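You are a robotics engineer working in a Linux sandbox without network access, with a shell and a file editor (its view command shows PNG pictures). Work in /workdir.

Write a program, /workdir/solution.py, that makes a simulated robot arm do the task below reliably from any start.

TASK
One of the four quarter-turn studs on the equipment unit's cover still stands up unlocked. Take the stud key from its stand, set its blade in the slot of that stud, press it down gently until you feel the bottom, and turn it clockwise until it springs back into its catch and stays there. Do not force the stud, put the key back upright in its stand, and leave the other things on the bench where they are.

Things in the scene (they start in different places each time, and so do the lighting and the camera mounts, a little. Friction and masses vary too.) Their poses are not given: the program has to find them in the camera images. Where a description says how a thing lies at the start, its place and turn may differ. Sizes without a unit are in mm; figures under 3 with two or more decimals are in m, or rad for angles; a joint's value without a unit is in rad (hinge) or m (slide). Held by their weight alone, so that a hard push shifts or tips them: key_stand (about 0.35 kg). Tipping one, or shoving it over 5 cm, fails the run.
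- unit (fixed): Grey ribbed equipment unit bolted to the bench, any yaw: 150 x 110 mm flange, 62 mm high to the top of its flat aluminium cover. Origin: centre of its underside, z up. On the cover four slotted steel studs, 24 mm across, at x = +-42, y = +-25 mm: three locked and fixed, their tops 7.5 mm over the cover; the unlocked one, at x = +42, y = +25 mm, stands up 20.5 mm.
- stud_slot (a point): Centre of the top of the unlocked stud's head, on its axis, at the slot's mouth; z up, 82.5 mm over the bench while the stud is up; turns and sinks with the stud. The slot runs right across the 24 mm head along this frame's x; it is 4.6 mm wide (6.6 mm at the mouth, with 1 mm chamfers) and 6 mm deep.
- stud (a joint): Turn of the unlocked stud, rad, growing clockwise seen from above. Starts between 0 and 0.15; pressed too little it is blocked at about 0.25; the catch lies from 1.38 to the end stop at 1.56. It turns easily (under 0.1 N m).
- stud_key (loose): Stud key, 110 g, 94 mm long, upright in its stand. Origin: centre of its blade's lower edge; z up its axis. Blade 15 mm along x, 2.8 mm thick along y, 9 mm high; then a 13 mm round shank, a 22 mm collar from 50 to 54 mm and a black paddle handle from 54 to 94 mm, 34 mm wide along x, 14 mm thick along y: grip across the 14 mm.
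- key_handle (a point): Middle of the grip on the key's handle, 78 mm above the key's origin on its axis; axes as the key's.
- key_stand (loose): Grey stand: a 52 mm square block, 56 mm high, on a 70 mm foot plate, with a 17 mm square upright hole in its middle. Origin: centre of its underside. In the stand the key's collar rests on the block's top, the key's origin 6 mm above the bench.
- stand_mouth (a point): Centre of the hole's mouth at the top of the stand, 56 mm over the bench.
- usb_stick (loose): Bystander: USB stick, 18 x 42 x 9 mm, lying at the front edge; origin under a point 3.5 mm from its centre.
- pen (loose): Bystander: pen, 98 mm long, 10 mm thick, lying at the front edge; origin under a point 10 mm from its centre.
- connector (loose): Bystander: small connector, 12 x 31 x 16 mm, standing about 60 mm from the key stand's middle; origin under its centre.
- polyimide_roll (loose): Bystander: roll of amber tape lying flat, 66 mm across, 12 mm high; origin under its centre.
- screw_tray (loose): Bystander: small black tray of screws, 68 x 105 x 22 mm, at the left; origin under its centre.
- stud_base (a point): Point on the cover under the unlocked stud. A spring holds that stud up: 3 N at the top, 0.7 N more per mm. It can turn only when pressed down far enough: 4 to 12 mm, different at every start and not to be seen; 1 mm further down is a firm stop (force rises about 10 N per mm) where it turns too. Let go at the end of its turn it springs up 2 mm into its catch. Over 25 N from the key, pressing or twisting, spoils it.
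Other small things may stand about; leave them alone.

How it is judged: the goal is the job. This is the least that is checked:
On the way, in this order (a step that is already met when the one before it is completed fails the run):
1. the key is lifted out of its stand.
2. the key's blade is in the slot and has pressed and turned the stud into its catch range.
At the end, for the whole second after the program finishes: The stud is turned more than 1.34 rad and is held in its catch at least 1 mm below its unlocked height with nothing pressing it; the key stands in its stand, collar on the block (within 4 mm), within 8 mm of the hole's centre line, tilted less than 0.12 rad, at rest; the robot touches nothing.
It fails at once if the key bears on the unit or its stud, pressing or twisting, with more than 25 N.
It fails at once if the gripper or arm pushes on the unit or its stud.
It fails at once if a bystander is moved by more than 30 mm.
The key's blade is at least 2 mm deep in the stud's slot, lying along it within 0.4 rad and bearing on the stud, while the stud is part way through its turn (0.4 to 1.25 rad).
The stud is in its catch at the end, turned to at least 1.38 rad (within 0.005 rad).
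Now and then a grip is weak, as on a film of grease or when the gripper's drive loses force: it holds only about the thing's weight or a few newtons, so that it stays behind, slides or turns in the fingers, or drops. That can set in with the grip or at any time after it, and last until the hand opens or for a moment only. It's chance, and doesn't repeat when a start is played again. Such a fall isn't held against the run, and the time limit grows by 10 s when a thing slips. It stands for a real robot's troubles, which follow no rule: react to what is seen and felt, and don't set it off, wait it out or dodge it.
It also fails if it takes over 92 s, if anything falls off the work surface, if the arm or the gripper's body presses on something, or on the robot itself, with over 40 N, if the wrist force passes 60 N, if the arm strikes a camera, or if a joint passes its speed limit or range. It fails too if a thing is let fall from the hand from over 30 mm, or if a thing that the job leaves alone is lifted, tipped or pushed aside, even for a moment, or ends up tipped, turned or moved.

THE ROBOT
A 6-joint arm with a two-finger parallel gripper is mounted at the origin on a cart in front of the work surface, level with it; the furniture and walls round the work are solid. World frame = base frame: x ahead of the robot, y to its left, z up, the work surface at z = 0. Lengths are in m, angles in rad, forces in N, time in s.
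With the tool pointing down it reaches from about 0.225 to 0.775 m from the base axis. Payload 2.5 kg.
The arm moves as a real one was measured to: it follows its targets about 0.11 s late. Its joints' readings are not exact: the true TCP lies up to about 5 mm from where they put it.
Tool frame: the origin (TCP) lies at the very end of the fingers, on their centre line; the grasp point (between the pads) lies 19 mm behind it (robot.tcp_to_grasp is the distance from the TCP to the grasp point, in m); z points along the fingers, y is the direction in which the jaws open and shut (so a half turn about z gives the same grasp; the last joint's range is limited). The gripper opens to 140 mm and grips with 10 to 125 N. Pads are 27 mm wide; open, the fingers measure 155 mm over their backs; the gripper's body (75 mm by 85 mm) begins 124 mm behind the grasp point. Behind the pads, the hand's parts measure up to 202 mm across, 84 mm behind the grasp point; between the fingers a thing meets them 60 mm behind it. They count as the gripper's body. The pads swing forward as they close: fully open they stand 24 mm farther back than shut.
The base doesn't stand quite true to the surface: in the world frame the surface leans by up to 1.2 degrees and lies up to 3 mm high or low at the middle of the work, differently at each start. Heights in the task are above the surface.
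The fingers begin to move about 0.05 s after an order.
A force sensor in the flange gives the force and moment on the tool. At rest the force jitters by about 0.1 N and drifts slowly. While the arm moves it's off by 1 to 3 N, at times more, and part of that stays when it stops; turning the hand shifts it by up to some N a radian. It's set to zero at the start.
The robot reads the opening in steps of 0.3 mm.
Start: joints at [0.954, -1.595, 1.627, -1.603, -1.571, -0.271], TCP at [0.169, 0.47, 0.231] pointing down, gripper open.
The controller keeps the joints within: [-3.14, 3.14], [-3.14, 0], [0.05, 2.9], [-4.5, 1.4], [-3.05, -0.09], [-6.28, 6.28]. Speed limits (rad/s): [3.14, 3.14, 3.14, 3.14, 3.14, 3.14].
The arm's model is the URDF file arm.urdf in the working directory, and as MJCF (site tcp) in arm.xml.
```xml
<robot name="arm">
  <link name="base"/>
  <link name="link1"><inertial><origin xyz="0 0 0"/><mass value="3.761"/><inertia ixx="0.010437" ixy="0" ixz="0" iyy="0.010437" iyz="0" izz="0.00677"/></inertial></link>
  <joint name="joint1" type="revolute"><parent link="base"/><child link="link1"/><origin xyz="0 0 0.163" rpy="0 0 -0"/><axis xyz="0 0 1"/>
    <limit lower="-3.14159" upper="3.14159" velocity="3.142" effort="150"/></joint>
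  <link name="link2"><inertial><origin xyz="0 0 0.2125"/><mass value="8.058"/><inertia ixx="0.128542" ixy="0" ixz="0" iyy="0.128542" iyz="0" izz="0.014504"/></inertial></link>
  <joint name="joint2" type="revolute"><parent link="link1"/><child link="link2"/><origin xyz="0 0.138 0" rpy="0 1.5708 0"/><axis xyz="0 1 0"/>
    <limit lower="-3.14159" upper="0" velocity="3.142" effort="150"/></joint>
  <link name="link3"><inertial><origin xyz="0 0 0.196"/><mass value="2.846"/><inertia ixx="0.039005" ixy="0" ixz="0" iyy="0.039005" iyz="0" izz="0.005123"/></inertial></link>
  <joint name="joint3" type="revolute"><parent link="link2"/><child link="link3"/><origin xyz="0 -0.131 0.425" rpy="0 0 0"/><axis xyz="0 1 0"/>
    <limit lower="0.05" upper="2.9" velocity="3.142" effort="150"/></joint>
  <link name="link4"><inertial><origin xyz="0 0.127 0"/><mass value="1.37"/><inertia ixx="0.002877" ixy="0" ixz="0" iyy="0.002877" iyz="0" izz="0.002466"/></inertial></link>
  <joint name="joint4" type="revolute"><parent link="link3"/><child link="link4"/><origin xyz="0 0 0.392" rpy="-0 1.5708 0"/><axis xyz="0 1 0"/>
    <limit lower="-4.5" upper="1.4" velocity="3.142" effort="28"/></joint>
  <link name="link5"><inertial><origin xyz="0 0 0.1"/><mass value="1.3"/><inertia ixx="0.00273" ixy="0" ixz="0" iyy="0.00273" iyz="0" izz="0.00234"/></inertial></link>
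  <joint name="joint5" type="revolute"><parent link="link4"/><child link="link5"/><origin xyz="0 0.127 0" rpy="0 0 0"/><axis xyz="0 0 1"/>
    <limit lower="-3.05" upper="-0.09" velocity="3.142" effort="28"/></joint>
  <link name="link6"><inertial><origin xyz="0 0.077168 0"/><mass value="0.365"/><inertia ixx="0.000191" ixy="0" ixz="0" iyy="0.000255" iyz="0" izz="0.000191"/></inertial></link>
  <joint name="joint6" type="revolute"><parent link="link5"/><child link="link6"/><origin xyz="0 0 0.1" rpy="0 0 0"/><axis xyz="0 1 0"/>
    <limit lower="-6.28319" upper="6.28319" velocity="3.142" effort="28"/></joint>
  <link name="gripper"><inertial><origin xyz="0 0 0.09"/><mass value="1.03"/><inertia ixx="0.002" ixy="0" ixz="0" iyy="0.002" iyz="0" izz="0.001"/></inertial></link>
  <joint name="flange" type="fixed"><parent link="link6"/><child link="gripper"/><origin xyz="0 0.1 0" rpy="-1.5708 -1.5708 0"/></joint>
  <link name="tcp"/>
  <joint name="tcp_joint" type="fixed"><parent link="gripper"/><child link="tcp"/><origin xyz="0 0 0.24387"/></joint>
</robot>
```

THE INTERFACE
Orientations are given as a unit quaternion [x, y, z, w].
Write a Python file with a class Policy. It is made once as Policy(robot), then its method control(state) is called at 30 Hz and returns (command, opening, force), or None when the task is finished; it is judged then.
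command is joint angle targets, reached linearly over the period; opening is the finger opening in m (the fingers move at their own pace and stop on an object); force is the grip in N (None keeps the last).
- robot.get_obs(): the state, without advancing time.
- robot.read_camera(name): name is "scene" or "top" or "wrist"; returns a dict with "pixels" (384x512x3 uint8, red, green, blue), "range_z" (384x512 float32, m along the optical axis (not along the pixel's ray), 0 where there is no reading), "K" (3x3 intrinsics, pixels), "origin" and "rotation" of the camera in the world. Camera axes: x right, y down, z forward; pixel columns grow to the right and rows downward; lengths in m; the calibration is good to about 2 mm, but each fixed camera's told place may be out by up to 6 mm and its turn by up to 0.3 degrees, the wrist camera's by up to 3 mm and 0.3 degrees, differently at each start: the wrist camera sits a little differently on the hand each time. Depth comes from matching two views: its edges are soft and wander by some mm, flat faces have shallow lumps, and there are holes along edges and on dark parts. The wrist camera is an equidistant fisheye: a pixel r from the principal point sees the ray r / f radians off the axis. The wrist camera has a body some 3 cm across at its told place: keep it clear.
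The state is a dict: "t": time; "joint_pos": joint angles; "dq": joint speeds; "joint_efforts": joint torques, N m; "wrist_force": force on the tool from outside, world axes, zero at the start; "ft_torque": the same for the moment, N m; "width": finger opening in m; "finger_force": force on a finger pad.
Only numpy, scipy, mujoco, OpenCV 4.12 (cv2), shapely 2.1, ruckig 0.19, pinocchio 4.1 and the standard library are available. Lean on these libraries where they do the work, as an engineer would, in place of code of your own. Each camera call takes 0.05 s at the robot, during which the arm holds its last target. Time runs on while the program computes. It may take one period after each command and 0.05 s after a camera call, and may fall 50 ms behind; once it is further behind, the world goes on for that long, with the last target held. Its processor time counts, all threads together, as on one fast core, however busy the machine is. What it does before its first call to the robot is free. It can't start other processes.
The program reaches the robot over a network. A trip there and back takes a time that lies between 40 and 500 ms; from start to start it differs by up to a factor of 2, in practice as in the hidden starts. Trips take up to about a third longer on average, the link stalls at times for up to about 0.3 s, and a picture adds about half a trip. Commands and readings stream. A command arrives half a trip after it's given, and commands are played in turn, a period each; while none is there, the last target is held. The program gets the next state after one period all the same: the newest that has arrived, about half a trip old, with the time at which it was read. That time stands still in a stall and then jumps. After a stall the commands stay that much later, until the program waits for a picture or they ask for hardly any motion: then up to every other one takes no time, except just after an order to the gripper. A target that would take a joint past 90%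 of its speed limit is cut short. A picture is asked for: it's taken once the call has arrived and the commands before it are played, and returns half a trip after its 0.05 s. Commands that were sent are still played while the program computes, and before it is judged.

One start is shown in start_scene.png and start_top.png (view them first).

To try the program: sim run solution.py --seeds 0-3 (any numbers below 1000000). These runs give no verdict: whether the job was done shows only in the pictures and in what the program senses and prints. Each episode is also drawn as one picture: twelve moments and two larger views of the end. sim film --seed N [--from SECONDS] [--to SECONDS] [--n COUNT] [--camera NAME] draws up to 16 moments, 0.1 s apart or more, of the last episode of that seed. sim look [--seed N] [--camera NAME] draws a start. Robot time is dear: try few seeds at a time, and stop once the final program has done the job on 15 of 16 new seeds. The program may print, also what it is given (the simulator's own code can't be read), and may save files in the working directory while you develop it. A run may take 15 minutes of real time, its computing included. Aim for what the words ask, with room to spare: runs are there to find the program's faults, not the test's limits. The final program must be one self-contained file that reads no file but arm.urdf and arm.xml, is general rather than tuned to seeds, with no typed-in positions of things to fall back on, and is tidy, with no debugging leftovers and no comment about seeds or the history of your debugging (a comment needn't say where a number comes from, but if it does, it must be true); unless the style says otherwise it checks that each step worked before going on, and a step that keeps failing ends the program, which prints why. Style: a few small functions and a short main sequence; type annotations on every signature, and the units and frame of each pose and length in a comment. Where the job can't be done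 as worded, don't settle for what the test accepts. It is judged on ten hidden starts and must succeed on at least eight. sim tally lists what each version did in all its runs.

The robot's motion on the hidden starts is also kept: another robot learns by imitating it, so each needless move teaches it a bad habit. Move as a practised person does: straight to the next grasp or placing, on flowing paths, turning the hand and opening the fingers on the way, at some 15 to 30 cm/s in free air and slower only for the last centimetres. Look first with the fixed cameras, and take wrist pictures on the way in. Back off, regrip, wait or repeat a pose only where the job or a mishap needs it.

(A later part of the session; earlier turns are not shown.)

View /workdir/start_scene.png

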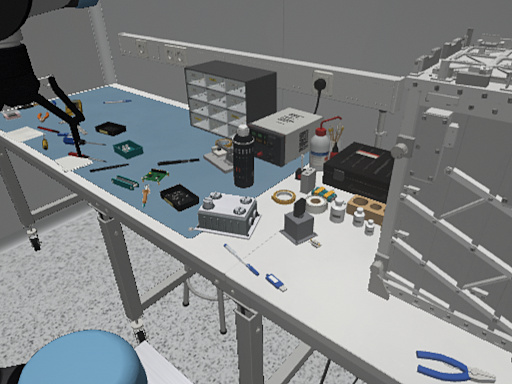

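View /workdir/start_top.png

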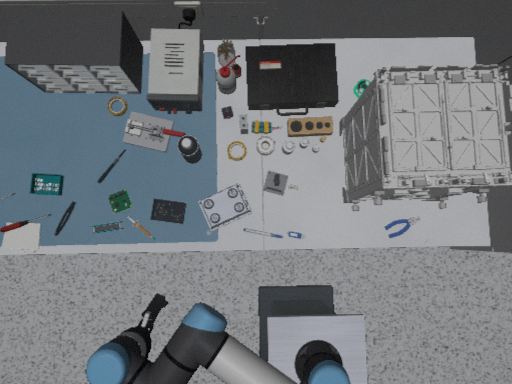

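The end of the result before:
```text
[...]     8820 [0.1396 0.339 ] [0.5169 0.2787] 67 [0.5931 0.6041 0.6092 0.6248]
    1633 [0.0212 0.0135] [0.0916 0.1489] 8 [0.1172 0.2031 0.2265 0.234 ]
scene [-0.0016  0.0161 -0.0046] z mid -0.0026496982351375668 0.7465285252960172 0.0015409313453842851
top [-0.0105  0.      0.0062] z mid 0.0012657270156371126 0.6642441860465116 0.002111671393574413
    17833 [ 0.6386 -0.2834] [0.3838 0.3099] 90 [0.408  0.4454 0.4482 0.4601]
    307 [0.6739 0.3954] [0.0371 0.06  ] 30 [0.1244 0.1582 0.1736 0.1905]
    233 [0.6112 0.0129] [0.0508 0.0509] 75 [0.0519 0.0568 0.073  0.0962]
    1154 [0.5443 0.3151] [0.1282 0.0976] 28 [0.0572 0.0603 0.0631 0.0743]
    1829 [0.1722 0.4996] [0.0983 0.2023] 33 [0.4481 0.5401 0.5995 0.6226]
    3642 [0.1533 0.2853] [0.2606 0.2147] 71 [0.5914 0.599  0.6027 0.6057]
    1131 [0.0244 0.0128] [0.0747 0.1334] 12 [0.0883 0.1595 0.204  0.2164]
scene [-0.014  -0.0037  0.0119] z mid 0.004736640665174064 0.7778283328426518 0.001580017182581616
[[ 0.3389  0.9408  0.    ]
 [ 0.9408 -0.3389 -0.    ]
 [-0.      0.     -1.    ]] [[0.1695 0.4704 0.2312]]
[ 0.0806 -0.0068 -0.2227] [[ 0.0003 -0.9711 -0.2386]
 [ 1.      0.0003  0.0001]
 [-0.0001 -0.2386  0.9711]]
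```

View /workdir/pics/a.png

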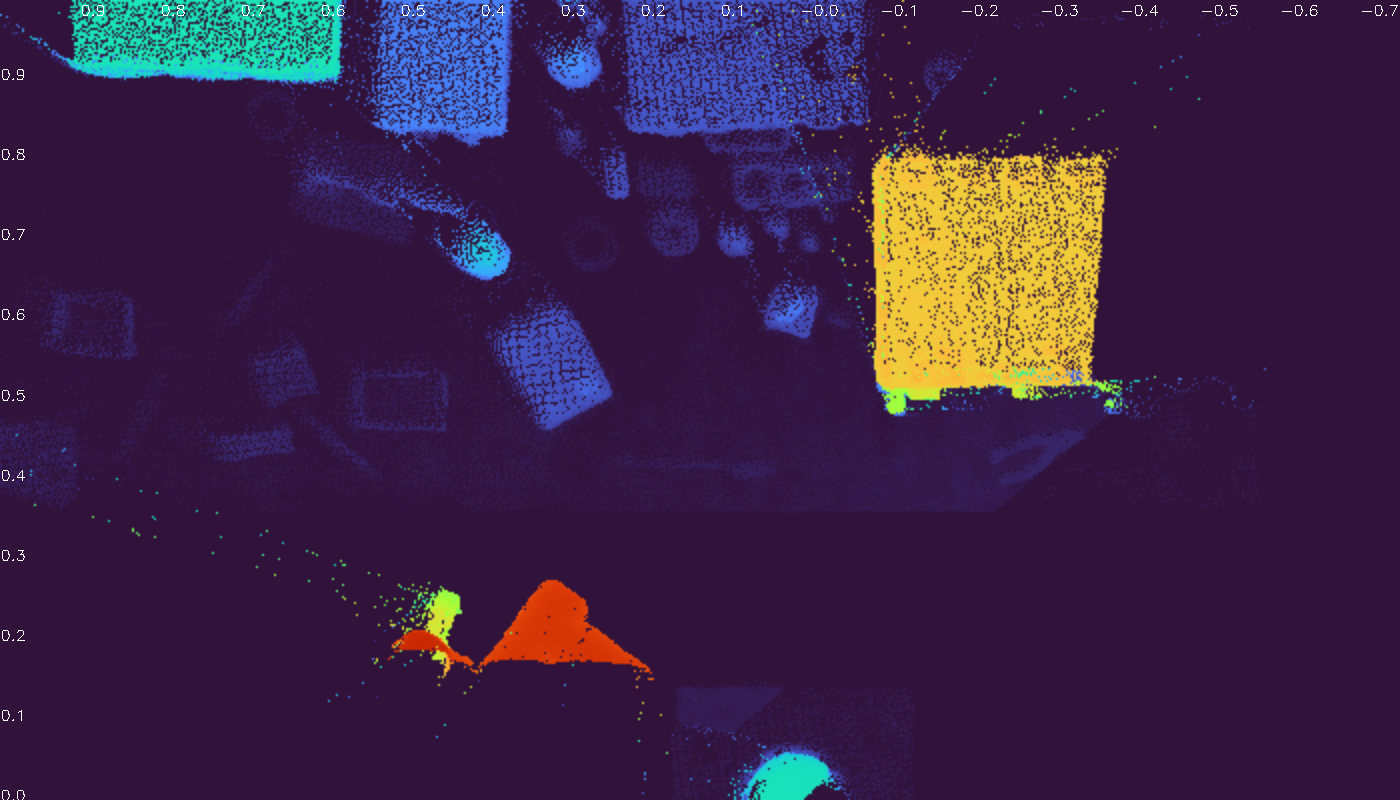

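```bash
cd /workdir; cat > dev/v3.py <<'E'
import numpy as np, pickle, glob, cv2, time, mujoco
from scipy.spatial.transform import Rotation as R
from scipy.optimize import least_squares
np.set_printoptions(precision=4,suppress=True)
def cloud(c):
    K=c['K'];v,u=np.mgrid[:384,:512];z=c['range_z']
    p=np.stack([(u-K[0,2])/K[0,0]*z,(v-K[1,2])/K[1,1]*z,z],-1)
    return p@R.from_quat(c['rotation']).as_matrix().T+c['origin']
m=mujoco.MjModel.from_xml_path('arm.xml');D=mujoco.MjData(m)
def f(q):
    D.qpos[:]=q;mujoco.mj_kinematics(m,D);return np.r_[D.site_xpos[0]-[.611,.013,.066],(D.site_xmat[0].reshape(3,3)-np.diag([1,-1,-1])).ravel()]
q=least_squares(f,[0,-1.5,1.6,-1.6,-1.57,-.3]).x;f(q);print(q);print(D.xpos)
for fn in sorted(glob.glob('data/cap_*')):
    d=pickle.load(open(fn,'rb'))
    for cam in ['top','scene']:
        P=cloud(d[cam])[d[cam]['range_z']>0]
        Q=P[(P[:,2]>.36)&(P[:,2]<.47)&(P[:,0]>.4)&(P[:,0]<.8)&(P[:,1]<0)&(P[:,1]>-.2)]
        print(cam,np.percentile(Q[:,0],[.3,2,5]),np.percentile(Q[:,1],[95,99,99.8]))
E
python dev/v3.py; for s in 10 11 12 13 14 15 16 17 18 19 20 21; do sim look --seed $s --camera top; done; ls pics
```

```text
[-0.1998 -1.2439  1.6521 -1.979  -1.5708 -0.1998]
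[[ 0.      0.      0.    ]
 [ 0.      0.      0.163 ]
 [ 0.0274  0.1353  0.163 ]
 [ 0.1352 -0.0202  0.5655]
 [ 0.4878 -0.0916  0.4099]
 [ 0.513   0.0328  0.4099]
 [ 0.611   0.013   0.4099]
 [ 0.611   0.013   0.3099]]
top [0.5012 0.5112 0.5172] [-0.1073 -0.1052 -0.1044]
scene [0.4942 0.4952 0.4961] [-0.1082 -0.1012 -0.0877]
top [0.5111 0.5197 0.5255] [-0.1075 -0.1055 -0.1045]
scene [0.4957 0.497  0.4982] [-0.113  -0.1041 -0.0874]
top [0.5087 0.5184 0.5257] [-0.1053 -0.1035 -0.1025]
scene [0.4998 0.5009 0.5018] [-0.1189 -0.1112 -0.0951]
top [0.5115 0.5225 0.5297] [-0.0939 -0.0911 -0.0896]
scene [0.5111 0.5122 0.5132] [-0.1105 -0.1036 -0.0936]
top [0.5049 0.5163 0.5219] [-0.108  -0.1055 -0.1041]
scene [0.5041 0.5051 0.5061] [-0.1134 -0.1036 -0.0926]
top [0.5069 0.5182 0.5253] [-0.0958 -0.0935 -0.0925]
scene [0.5027 0.504  0.505 ] [-0.1068 -0.097  -0.079 ]
picture: /workdir/pics/look_1.png
picture: /workdir/pics/look_2.png
picture: /workdir/pics/look_3.png
picture: /workdir/pics/look_4.png
picture: /workdir/pics/look_5.png
picture: /workdir/pics/look_6.png
picture: /workdir/pics/look_7.png
picture: /workdir/pics/look_8.png
picture: /workdir/pics/look_9.png
picture: /workdir/pics/look_10.png
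picture: /workdir/pics/look_11.png
picture: /workdir/pics/look_12.png
a.png
b.png
c.png
look_1.png
look_10.png
look_11.png
look_12.png
look_2.png
look_3.png
look_4.png
look_5.png
look_6.png
look_7.png
look_8.png
look_9.png
```

```bash
cd /workdir; python -c "
import cv2,numpy as np
ims=[cv2.imread(f'pics/look_{i}.png') for i in range(1,13)];print(ims[0].shape)
s=ims[0].shape[1]//512
ims=[cv2.resize(i[100*s:270*s,170*s:400*s],(460,340)) for i in ims]
cv2.imwrite('pics/a.png',np.vstack([np.hstack(ims[k:k+4]) for k in (0,4,8)]))"
```

View /workdir/pics/a.png

```text
(384, 512, 3)
```

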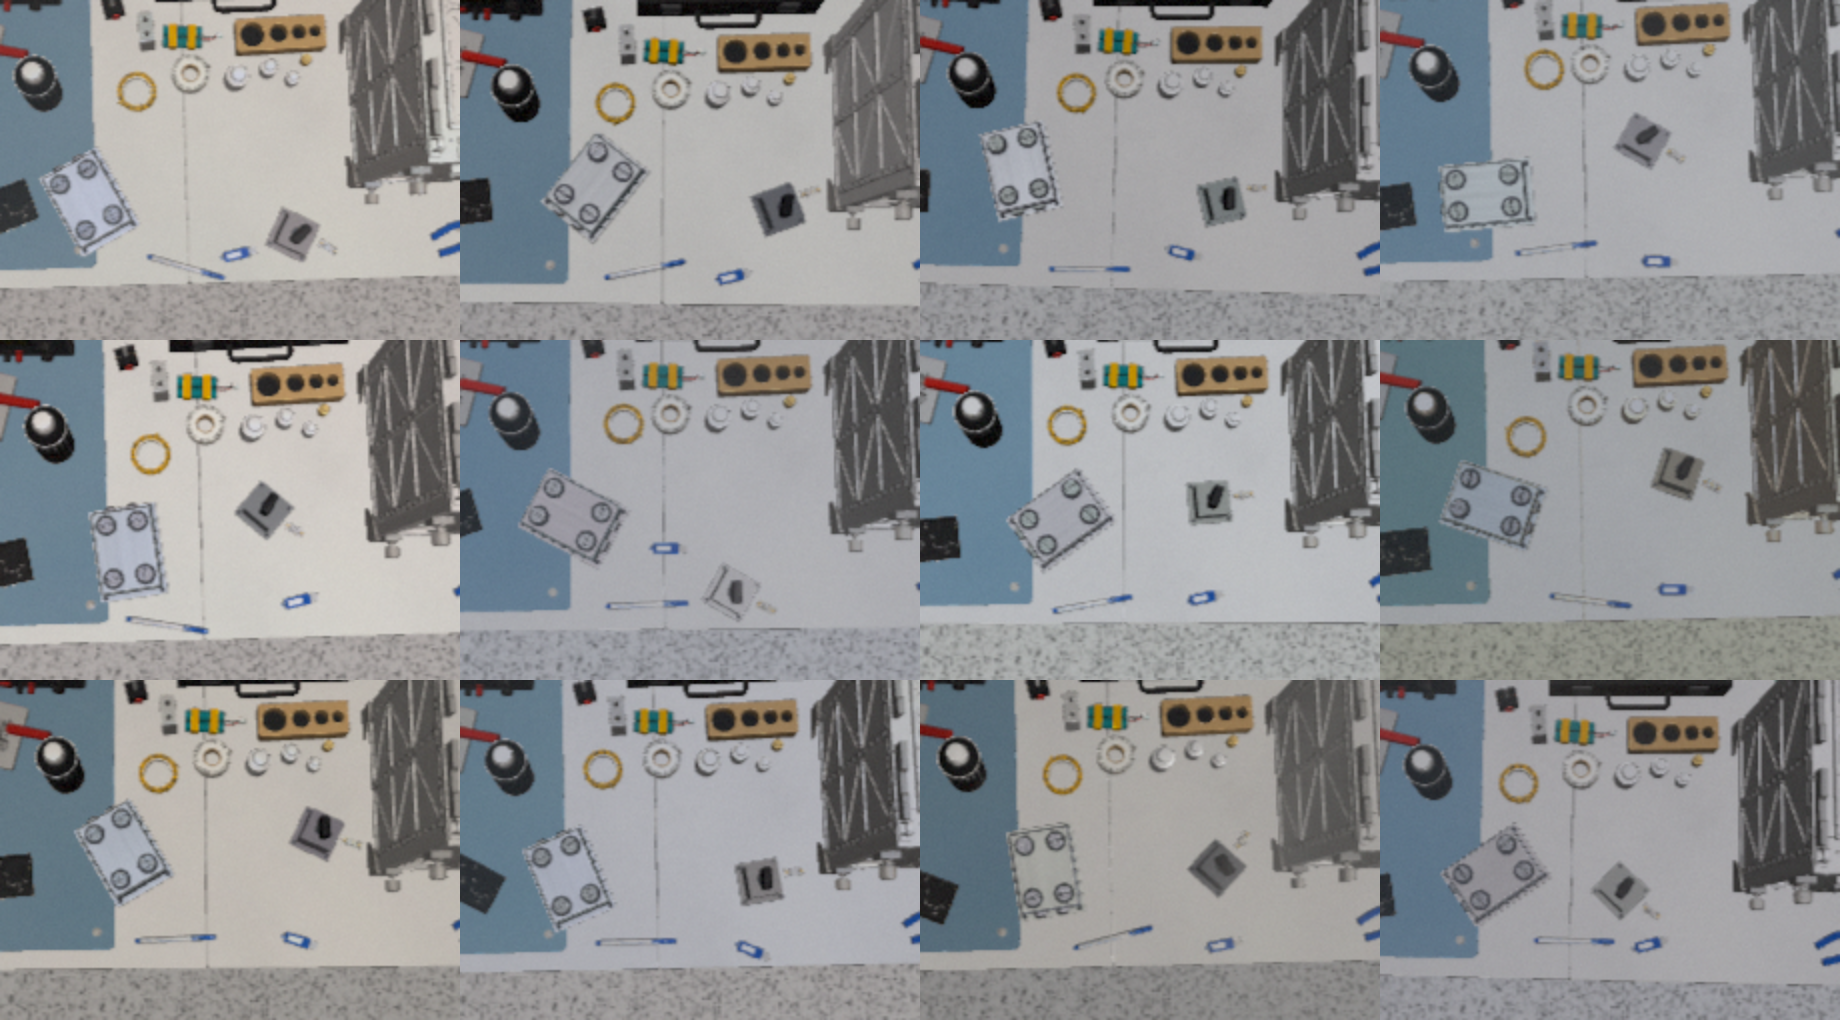

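```bash
cd /workdir; cat > dev/base.py <<'E'
import numpy as np, cv2, mujoco, pickle, time
from scipy import ndimage
from scipy.spatial.transform import Rotation as Rot
np.set_printoptions(precision=4,suppress=True,linewidth=160)
DT=1/30
M=mujoco.MjModel.from_xml_path('arm.xml');D=mujoco.MjData(M)
def pose(p=(0,0,0),rv=(0,0,0)):
    T=np.eye(4);T[:3,:3]=Rot.from_rotvec(rv).as_matrix();T[:3,3]=p;return T
def fk(q):
    D.qpos[:]=q;mujoco.mj_kinematics(M,D);T=np.eye(4);T[:3,:3]=D.site_xmat[0].reshape(3,3);T[:3,3]=D.site_xpos[0];return T
def twist(A,B): return np.r_[B[:3,3]-A[:3,3],Rot.from_matrix(B[:3,:3]@A[:3,:3].T).as_rotvec()]
def ik(T,q):
    q=np.array(q);J=np.zeros((6,6))
    for _ in range(30):
        e=twist(fk(q),T)
        if abs(e).max()<1e-6:break
        mujoco.mj_comPos(M,D);mujoco.mj_jacSite(M,D,J[:3],J[3:],0)
        d=np.linalg.solve(J,e);q+=d/max(1,abs(d).max()/.4)
    return q
def campose(c):
    T=np.eye(4);T[:3,:3]=Rot.from_quat(c['rotation']).as_matrix();T[:3,3]=c['origin'];return T
def cloud(c,fish=False):
    K=c['K'];v,u=np.mgrid[:384,:512];z=c['range_z']
    x=(u-K[0,2])/K[0,0];y=(v-K[1,2])/K[1,1]
    if fish:
        r=np.hypot(x,y)+1e-9;s=np.tan(r)/r;x=x*s;y=y*s
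    T=campose(c)
    return np.stack([x*z,y*z,z],-1)@T[:3,:3].T+T[:3,3]
def project(c,P):
    T=campose(c);p=(P-T[:3,3])@T[:3,:3];r=np.hypot(p[...,0],p[...,1])+1e-12;s=np.arctan2(r,p[...,2])/r;K=c['K']
    return np.stack([K[0,2]+K[0,0]*s*p[...,0],K[1,2]+K[1,1]*s*p[...,1]],-1)
def coarse(c):
    P=cloud(c); ok=c['range_z']>0
    r=np.hypot(P[...,0],P[...,1])
    Q=P[ok&(r<.8)&(abs(P[...,2])<.03)&(P[...,0]>.3)][::3]
    A=np.c_[Q[:,:2],np.ones(len(Q))]; co=np.array([0,0,np.median(Q[:,2])])
    for tol in [.02,.01,.006,.004,.004]:
        m=abs(A@co-Q[:,2])<tol; co=np.linalg.lstsq(A[m],Q[m,2],rcond=None)[0]
    H=P[...,2]-P[...,0]*co[0]-P[...,1]*co[1]-co[2]
    lab,n=ndimage.label(ndimage.binary_opening(ndimage.binary_closing(ok&(H>.045)&(r<.8))))
    out={'co':co}
    for i in range(1,n+1):
        m=(lab==i)&ok&(H>.045)
        if not 100<m.sum()<2000: continue
        X=P[m][:,:2];h=H[m]
        ce,sz,a=cv2.minAreaRect(X.astype('f4'));a=np.radians(a)+(np.pi/2 if sz[1]>sz[0] else 0);ce=np.array(ce)
        if abs(np.median(h)-.06)>.012: continue
        if abs(max(sz)-.13)<.02:
            best=None
            for b in (a,a+np.pi):
                s=ce+Rot.from_rotvec([0,0,b]).apply([.042,.025,0])[:2]
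                sc=h[np.linalg.norm(X-s,axis=1)<.01].mean()
                if best is None or sc>best[0]:best=(sc,s,b)
            out['stud']=np.r_[best[1],co@np.r_[best[1],1]+.0825,best[2]]
        elif max(sz)<.07 and h.max()>.085:
            Y=X[h>.08];w,v=np.linalg.eigh(np.cov(Y.T));s=Y.mean(0)
            out['key']=np.r_[s,co@np.r_[s,1]+.006,np.arctan(v[1,1]/v[0,1])]
    return out
def tool(p,yaw): return pose(p,[0,0,yaw])@np.diag([1.,-1,-1,1])
E
cat dev/base.py > dev/r1.py; cat >> dev/r1.py <<'E'
class Policy:
    def __init__(s,r): s.r=r;s.g=s.main();s.log=[];s.pics={}
    def control(s,st):
        s.st=st;c=next(s.g,None);s.log.append((st,c));return c
    def move(s,T,dur):
        A=fk(s.q);w=twist(A,T);n=int(dur/DT)
        for i in range(1,n+1):
            u=i/n;u=u**3*(10-15*u+6*u*u)
            X=pose(rv=w[3:]*u)@A;X[:3,3]=A[:3,3]+u*w[:3];s.q=ik(X,s.q);yield s.q,s.o,40
    def hold(s,n):
        for i in range(n): yield s.q,s.o,40
    def pic(s,name,cam='wrist'):
        c=s.r.read_camera(cam);c['st']=s.r.get_obs();c['q']=s.q;s.pics[name]=c;return c
    def main(s):
        s.q=s.st['joint_pos'];s.o=.04
        o=coarse(s.pic('top','top'));print(o);s.pics['o']=o
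        k=o['key'];u=o['stud']
        yield from s.move(tool(k[:3]+[0,0,.14],k[3]),2.6)
        s.pic('k0');yield from s.hold(6);s.pic('k1')
        yield from s.move(tool(k[:3]+[0,0,.11],k[3]),.7);yield from s.hold(6);s.pic('k2')
        s.o=.014
        yield from s.move(tool(k[:3]+[0,0,.15],k[3]),.7)
        y=(u[3]+np.pi/2)%np.pi-np.pi/2+np.pi/4
        y=(u[3]-np.pi/4+np.pi/2)%np.pi-np.pi/2+np.pi/4
        yield from s.move(tool(u[:3]+[0,0,.075],y),1.8);s.pic('s0');yield from s.hold(6);s.pic('s1')
        for i in (1,2,3):
            yield from s.move(tool(u[:3]+[0,0,.075],y-i*np.pi/4),.9);yield from s.hold(6);s.pic('s%d'%(i+1))
        pickle.dump((s.pics,s.log),open('data/r1_%d_%d.pkl'%(k[0]*1000,k[1]*1000),'wb'))
E
sim run dev/r1.py --seeds 0-3; ls data pics
```

```text
seed 0: ran (14.48 s)
  peaks (forces smoothed over 0.04 s; joint_speed as a share of its limit): {'wrist_N': 0.69, 'joint_speed': 0.5}
  printed:
    {'co': array([-0.0014,  0.0136,  0.0101]), 'stud': array([0.5077, 0.2752, 0.0956, 3.5759]), 'key': array([0.5322, 0.142 , 0.0173, 0.5872])}
seed 1: ran (13.93 s)
  peaks (forces smoothed over 0.04 s; joint_speed as a share of its limit): {'wrist_N': 1.07, 'joint_speed': 0.5}
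  printed:
    {'co': array([-0.0167,  0.0047,  0.0067]), 'stud': array([0.4701, 0.2923, 0.0828, 2.8366]), 'key': array([ 0.416 ,  0.1269,  0.0064, -0.009 ])}
seed 2: ran (13.74 s)
  peaks (forces smoothed over 0.04 s; joint_speed as a share of its limit): {'wrist_N': 0.65, 'joint_speed': 0.5}
  printed:
    {'co': array([ 0.0049,  0.0189, -0.0027]), 'stud': array([0.5148, 0.3536, 0.089 , 1.5421]), 'key': array([0.5301, 0.105 , 0.0079, 0.4846])}
seed 3: ran (13.85 s)
  peaks (forces smoothed over 0.04 s; joint_speed as a share of its limit): {'wrist_N': 0.6, 'joint_speed': 0.5}
  printed:
    {'co': array([ 0.0169,  0.0055, -0.0097]), 'stud': array([0.5283, 0.3317, 0.0836, 0.4859]), 'key': array([ 0.4347,  0.1187,  0.0043, -0.3351])}
seed 0 drawn, picture: /workdir/pics/film_10_0.png
seed 1 drawn, picture: /workdir/pics/film_10_1.png
seed 2 drawn, picture: /workdir/pics/film_10_2.png
seed 3 drawn, picture: /workdir/pics/film_10_3.png
4 run
data:
cap_1799217599808.pkl
cap_1799217599946.pkl
cap_1799217600208.pkl
cap_1799217600769.pkl
cap_1799217608589.pkl
cap_1799217608629.pkl
r1_415_126.pkl
r1_434_118.pkl
r1_530_104.pkl
r1_532_142.pkl

pics:
a.png
b.png
c.png
film_10_0.png
film_10_1.png
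film_10_2.png
film_10_3.png
look_1.png
look_10.png
look_11.png
look_12.png
look_2.png
look_3.png
look_4.png
look_5.png
look_6.png
look_7.png
look_8.png
look_9.png
```

```bash
cd /workdir; cat > dev/v4.py <<'E'
import sys;sys.path.insert(0,'dev')
from base import *
import glob
rows=[];rows2=[]
for f in sorted(glob.glob('data/r1_*')):
    p,log=pickle.load(open(f,'rb'));o=p['o']
    def crop(n):
        c=p[n];im=c['pixels'][130:300,170:350,::-1];P=cloud(c,True)[130:300,170:350]
        h=cv2.applyColorMap(np.clip((P[...,2]-.03)/.1*255,0,255).astype('u1'),cv2.COLORMAP_TURBO);h[c['range_z'][130:300,170:350]==0]=0
        return cv2.resize(np.hstack([im,h]),None,fx=2.5,fy=2.5,interpolation=cv2.INTER_CUBIC)
    rows.append(np.hstack([crop('k1'),crop('s1')]))
    for n in ['k0','k1','s0','s1']:
        print(n,p[n]['st']['t'],twist(fk(p[n]['q']),fk(p[n]['st']['joint_pos']))*1000,(np.linalg.inv(fk(p[n]['q']))@campose(p[n]))[:3,3]*1000)
cv2.imwrite('pics/a.png',np.vstack(rows[:3]))
cv2.imwrite('pics/b.png',cv2.resize(np.hstack([p['k2']['pixels'],p['s1']['pixels']])[...,::-1],None,fx=1.9,fy=1.9,interpolation=cv2.INTER_CUBIC))
E
python dev/v4.py
```

View /workdir/pics/a.png

View /workdir/pics/b.png

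View /workdir/pics/film_10_0.png

```text
k0 3.1417 [-0.0518  0.0466 -0.0019 -0.0063  0.0638  0.2155] [  80.013    -7.7847 -222.8382]
k1 3.675 [ 0.0009  0.0051  0.0081  0.0043 -0.0204  0.0115] [  80.5613   -6.8479 -222.6929]
s0 7.725 [-0.0367 -0.0572 -0.0293 -0.0114  0.0528  0.2027] [  80.5378   -6.3359 -222.6508]
s1 8.275 [ 0.0048 -0.0008  0.0037 -0.0044 -0.0079 -0.0013] [  80.5613   -6.848  -222.6931]
k0 3.1167 [-0.0314  0.0354 -0.0028 -0.0057  0.041   0.2168] [  80.0981   -7.3077 -222.7625]
k1 3.625 [-0.0001 -0.0019 -0.0025 -0.007   0.005   0.0008] [  80.561    -6.8475 -222.6925]
s0 7.725 [-0.0217 -0.0437 -0.0355 -0.0241  0.0457 -0.1977] [  80.2097   -6.4305 -222.6204]
s1 8.2333 [ 0.0016 -0.0043 -0.0042 -0.0079  0.0005 -0.0177] [  80.561    -6.8476 -222.6928]
k0 3.1583 [-0.0556  0.0314 -0.0216 -0.0028  0.074   0.068 ] [  80.3836   -7.4173 -222.7197]
k1 3.65 [ 0.0045  0.0007  0.003   0.0046 -0.0105 -0.004 ] [  80.5581   -6.8549 -222.6935]
s0 7.6417 [-0.0135 -0.0957 -0.0278 -0.0028  0.0251 -0.609 ] [  79.7342   -6.4806 -222.6336]
s1 8.15 [ 0.0008  0.0004  0.0002 -0.0049 -0.0016 -0.009 ] [  80.5583   -6.855  -222.6932]
k0 3.2167 [-0.0929  0.0491 -0.0258 -0.0081  0.0856  0.0957] [  80.2859   -7.9286 -222.7801]
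k1 3.8417 [ 0.0002  0.0033  0.0065  0.0054 -0.0102  0.0117] [  80.561    -6.8444 -222.6914]
s0 8.0 [ 0.002  -0.0293 -0.005   0.0038  0.0042  0.1171] [  80.4305   -6.4604 -222.6714]
s1 8.6167 [ 0.004  -0.0008  0.0036  0.0069 -0.0074 -0.0149] [  80.561    -6.8445 -222.6917]
```

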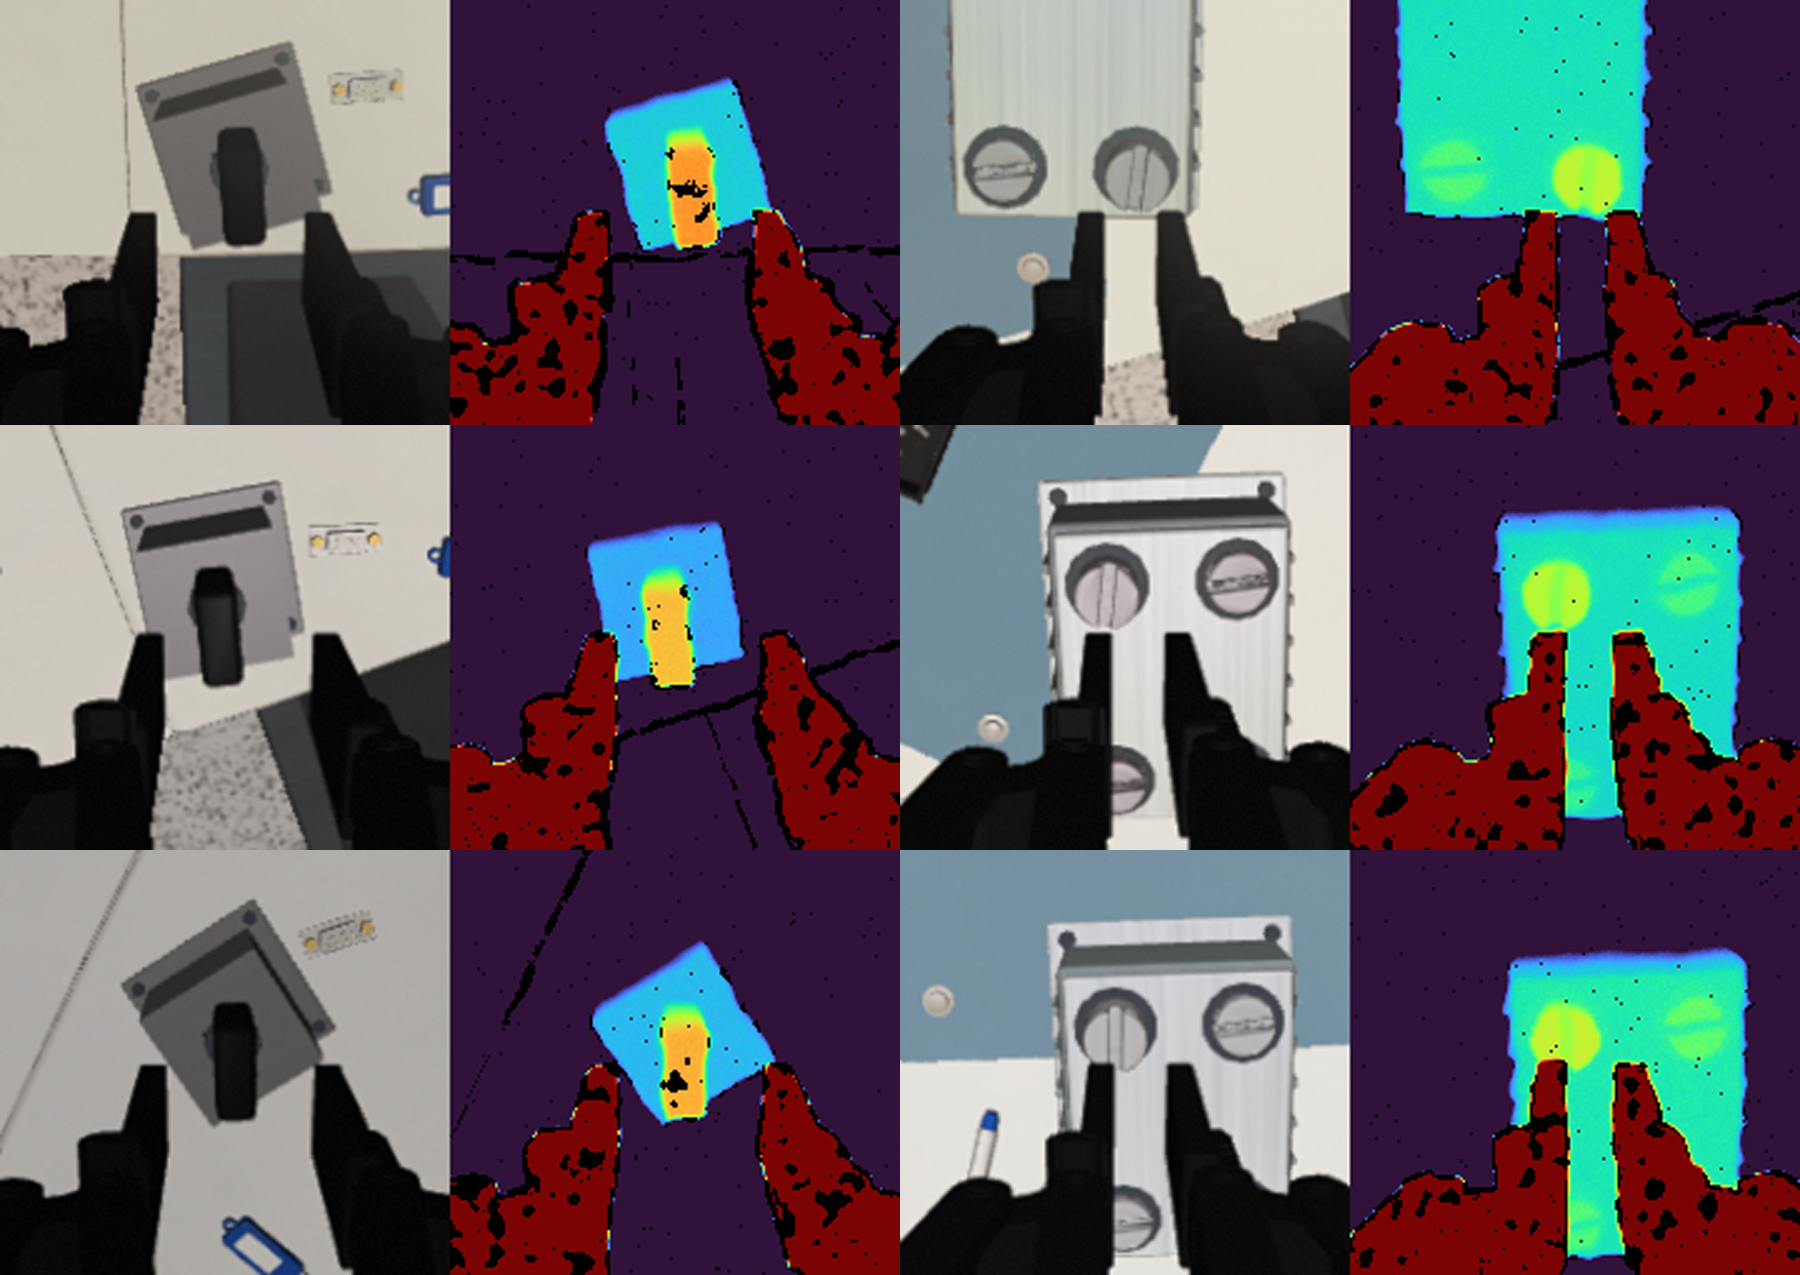

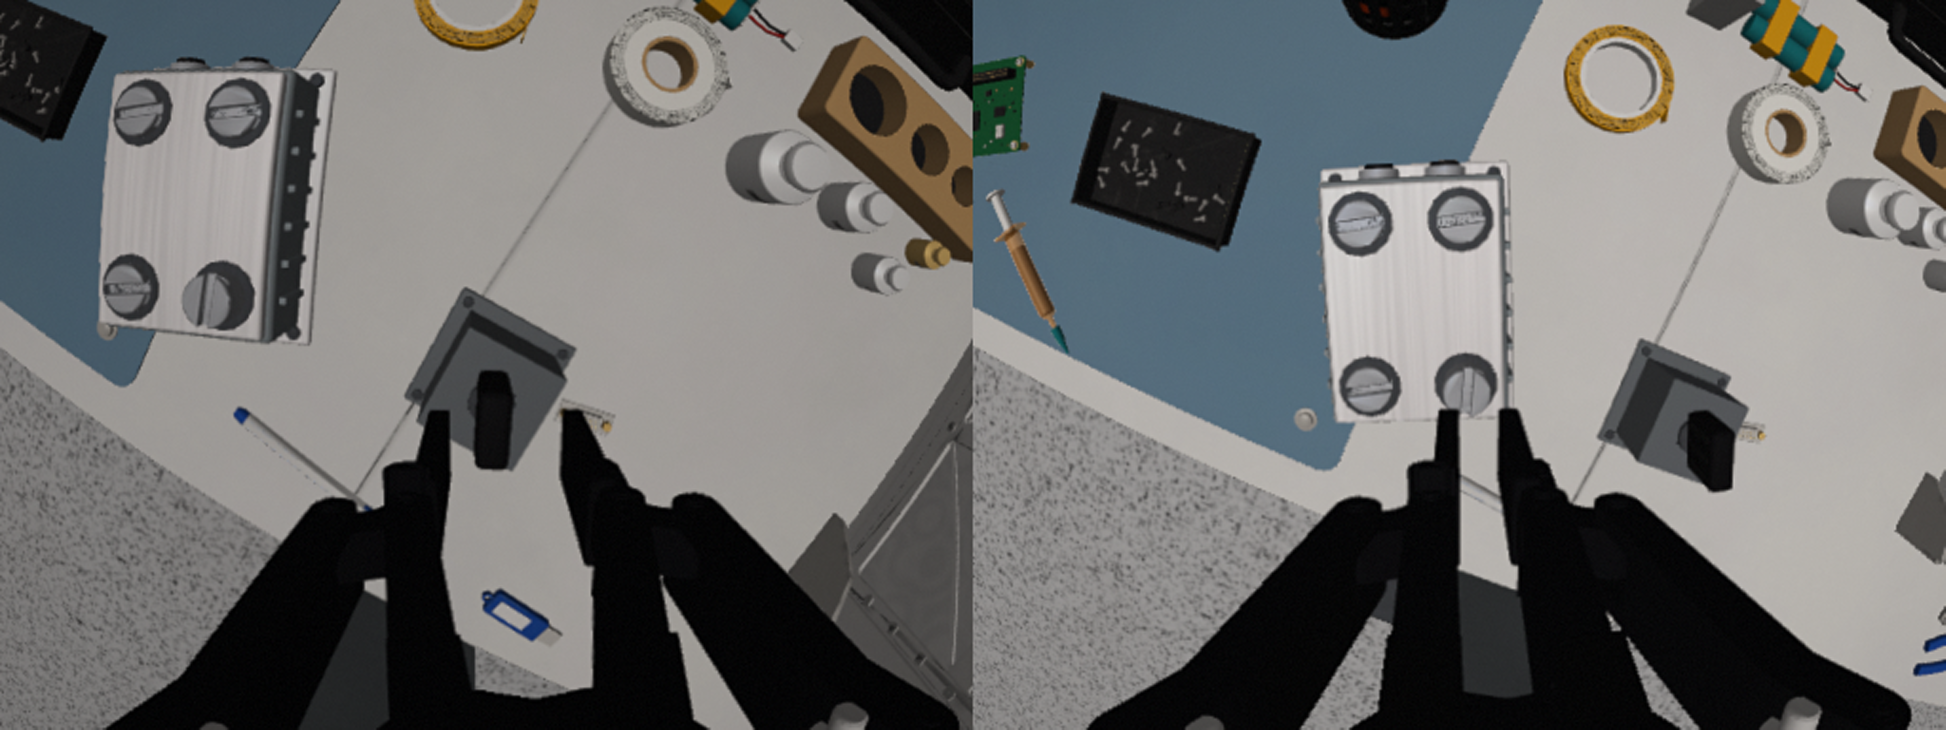

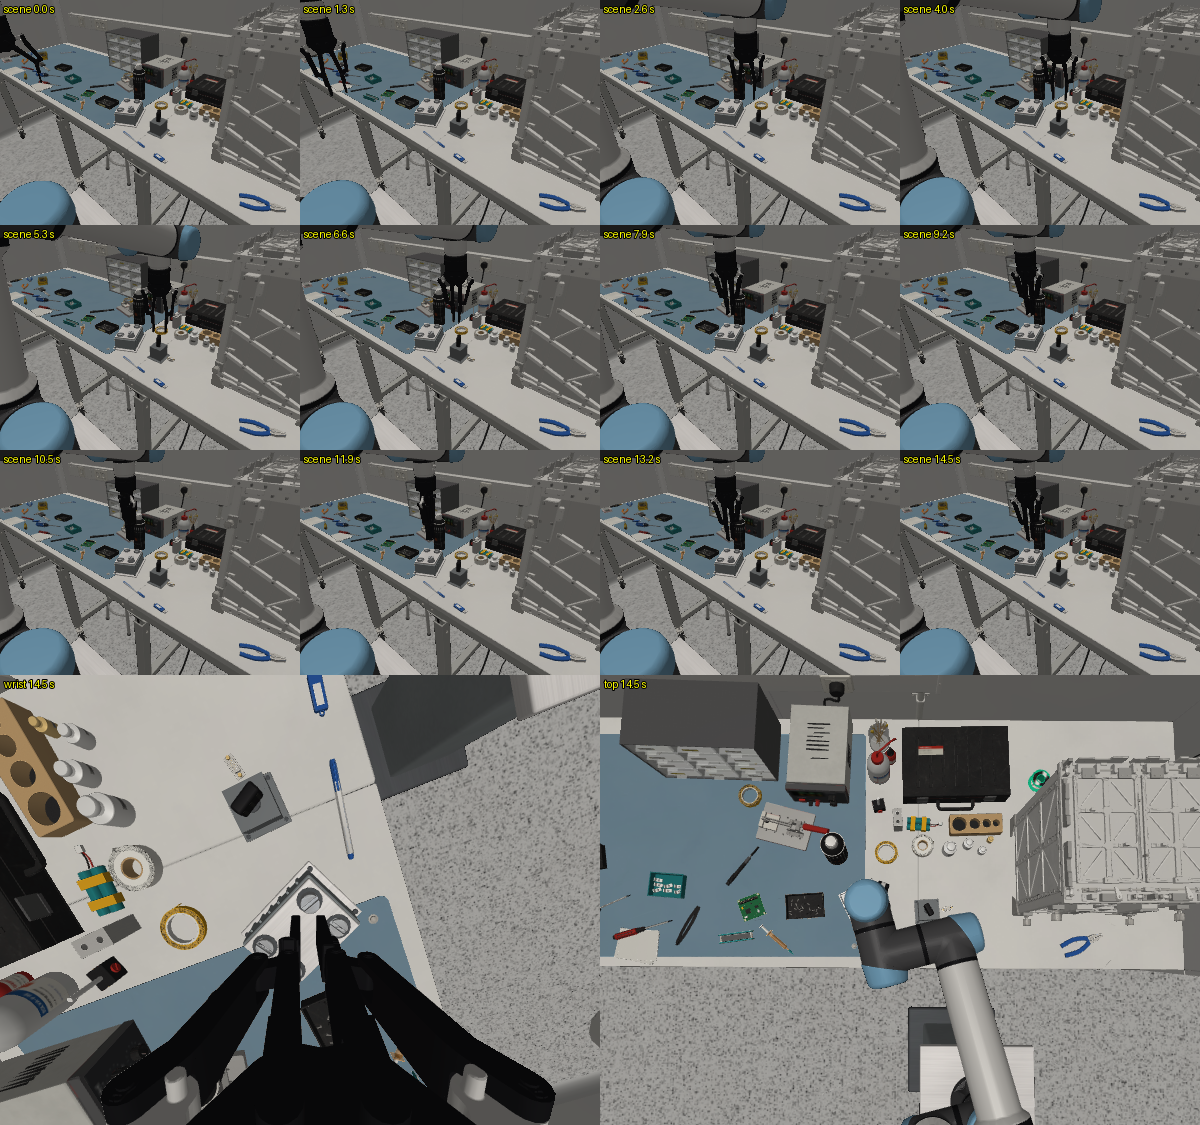

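```bash
cd /workdir; cat > dev/v5.py <<'E'
import sys;sys.path.insert(0,'dev')
from base import *
import glob
rows=[]
for f in sorted(glob.glob('data/r1_*'))[:3]:
    p,log=pickle.load(open(f,'rb'));o=p['o']
    def crop(n,y0,x0):
        c=p[n];im=(255*(c['pixels'][y0:y0+70,x0:x0+70,::-1]/255.)**.6).astype('u1')
        return cv2.resize(im,None,fx=6,fy=6,interpolation=cv2.INTER_CUBIC)
    rows.append(np.hstack([crop('k1',170,228),crop('k2',185,228),crop('s1',165,228),crop('s2',165,228)]))
    for n in ['k1','s1','s3']:
        c=p[n];P=cloud(c,True);ok=c['range_z']>0
        Q=P[ok&(abs(P[...,2])<.03)&(P[...,0]>.3)][::3]
        A=np.c_[Q[:,:2],np.ones(len(Q))]; co=np.array([0,0,np.median(Q[:,2])])
        for tol in [.02,.01,.005,.003,.002,.0015,.001]:
            m=abs(A@co-Q[:,2])<tol; co=np.linalg.lstsq(A[m],Q[m,2],rcond=None)[0]
        H=P[...,2]-P[...,0]*co[0]-P[...,1]*co[1]-co[2]
        ce=o['stud'][:2]-Rot.from_rotvec([0,0,o['stud'][3]]).apply([.042,.025,0])[:2]
        print(n,o['co'],co,co@[.5,.2,1],m.mean(),np.median(H[ok&(np.linalg.norm(P[...,:2]-ce,axis=-1)<.025)]),np.median(H[ok&(np.linalg.norm(P[...,:2]-o['key'][:2],axis=-1)<.03)&(abs(H-.056)<.004)]))
cv2.imwrite('pics/a.png',np.vstack(rows))
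h=cv2.applyColorMap(np.clip((H+.003)/.006*255,0,255).astype('u1'),cv2.COLORMAP_TURBO);cv2.imwrite('pics/b.png',h)
E
python dev/v5.py
```

View /workdir/pics/a.png

View /workdir/pics/b.png

```text
k1 [-0.0167  0.0047  0.0067] [-0.0142  0.0031  0.0087] 0.0021705756721257198 0.61183070183732 0.06057428929744373 0.055114645064433816
s1 [-0.0167  0.0047  0.0067] [-0.0136  0.0075  0.0075] 0.00227261573828017 0.5643205536935612 0.0601930027946796 0.05523474640028084
s3 [-0.0167  0.0047  0.0067] [-0.0095  0.0071  0.0053] 0.0019954318362199333 0.5368095981825927 0.06216191847953679 0.055699513195139466
k1 [ 0.0169  0.0055 -0.0097] [ 0.0215  0.0116 -0.0134] -0.00033486695093860874 0.6128289569550899 0.06070141634687025 0.05494352772869954
s1 [ 0.0169  0.0055 -0.0097] [ 0.0185  0.0141 -0.0121] -3.580344940488922e-05 0.5373742798554829 0.06029617258296043 nan
s3 [ 0.0169  0.0055 -0.0097] [ 0.0243  0.0167 -0.0163] -0.0008552131498453797 0.5384140425156567 0.282036786499223 0.05543222338251043
k1 [ 0.0049  0.0189 -0.0027] [ 0.0086  0.0151 -0.006 ] 0.0012741631703688822 0.5666934742647058 0.06034393568557812 0.054974445501495835
s1 [ 0.0049  0.0189 -0.0027] [ 0.0085  0.0237 -0.0075] 0.0014933366150867355 0.48615279672578443 0.06028159003467985 nan
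s3 [ 0.0049  0.0189 -0.0027] [ 0.0064  0.0192 -0.0049] 0.002112192438182822 0.5314919334698567 0.28093952771859815 0.05500459056365825
numpy/_core/fromnumeric.py:3860: RuntimeWarning: Mean of empty slice.
  return _methods._mean(a, axis=axis, dtype=dtype,
numpy/_core/_methods.py:144: RuntimeWarning: invalid value encountered in scalar divide
  ret = ret.dtype.type(ret / rcount)
```

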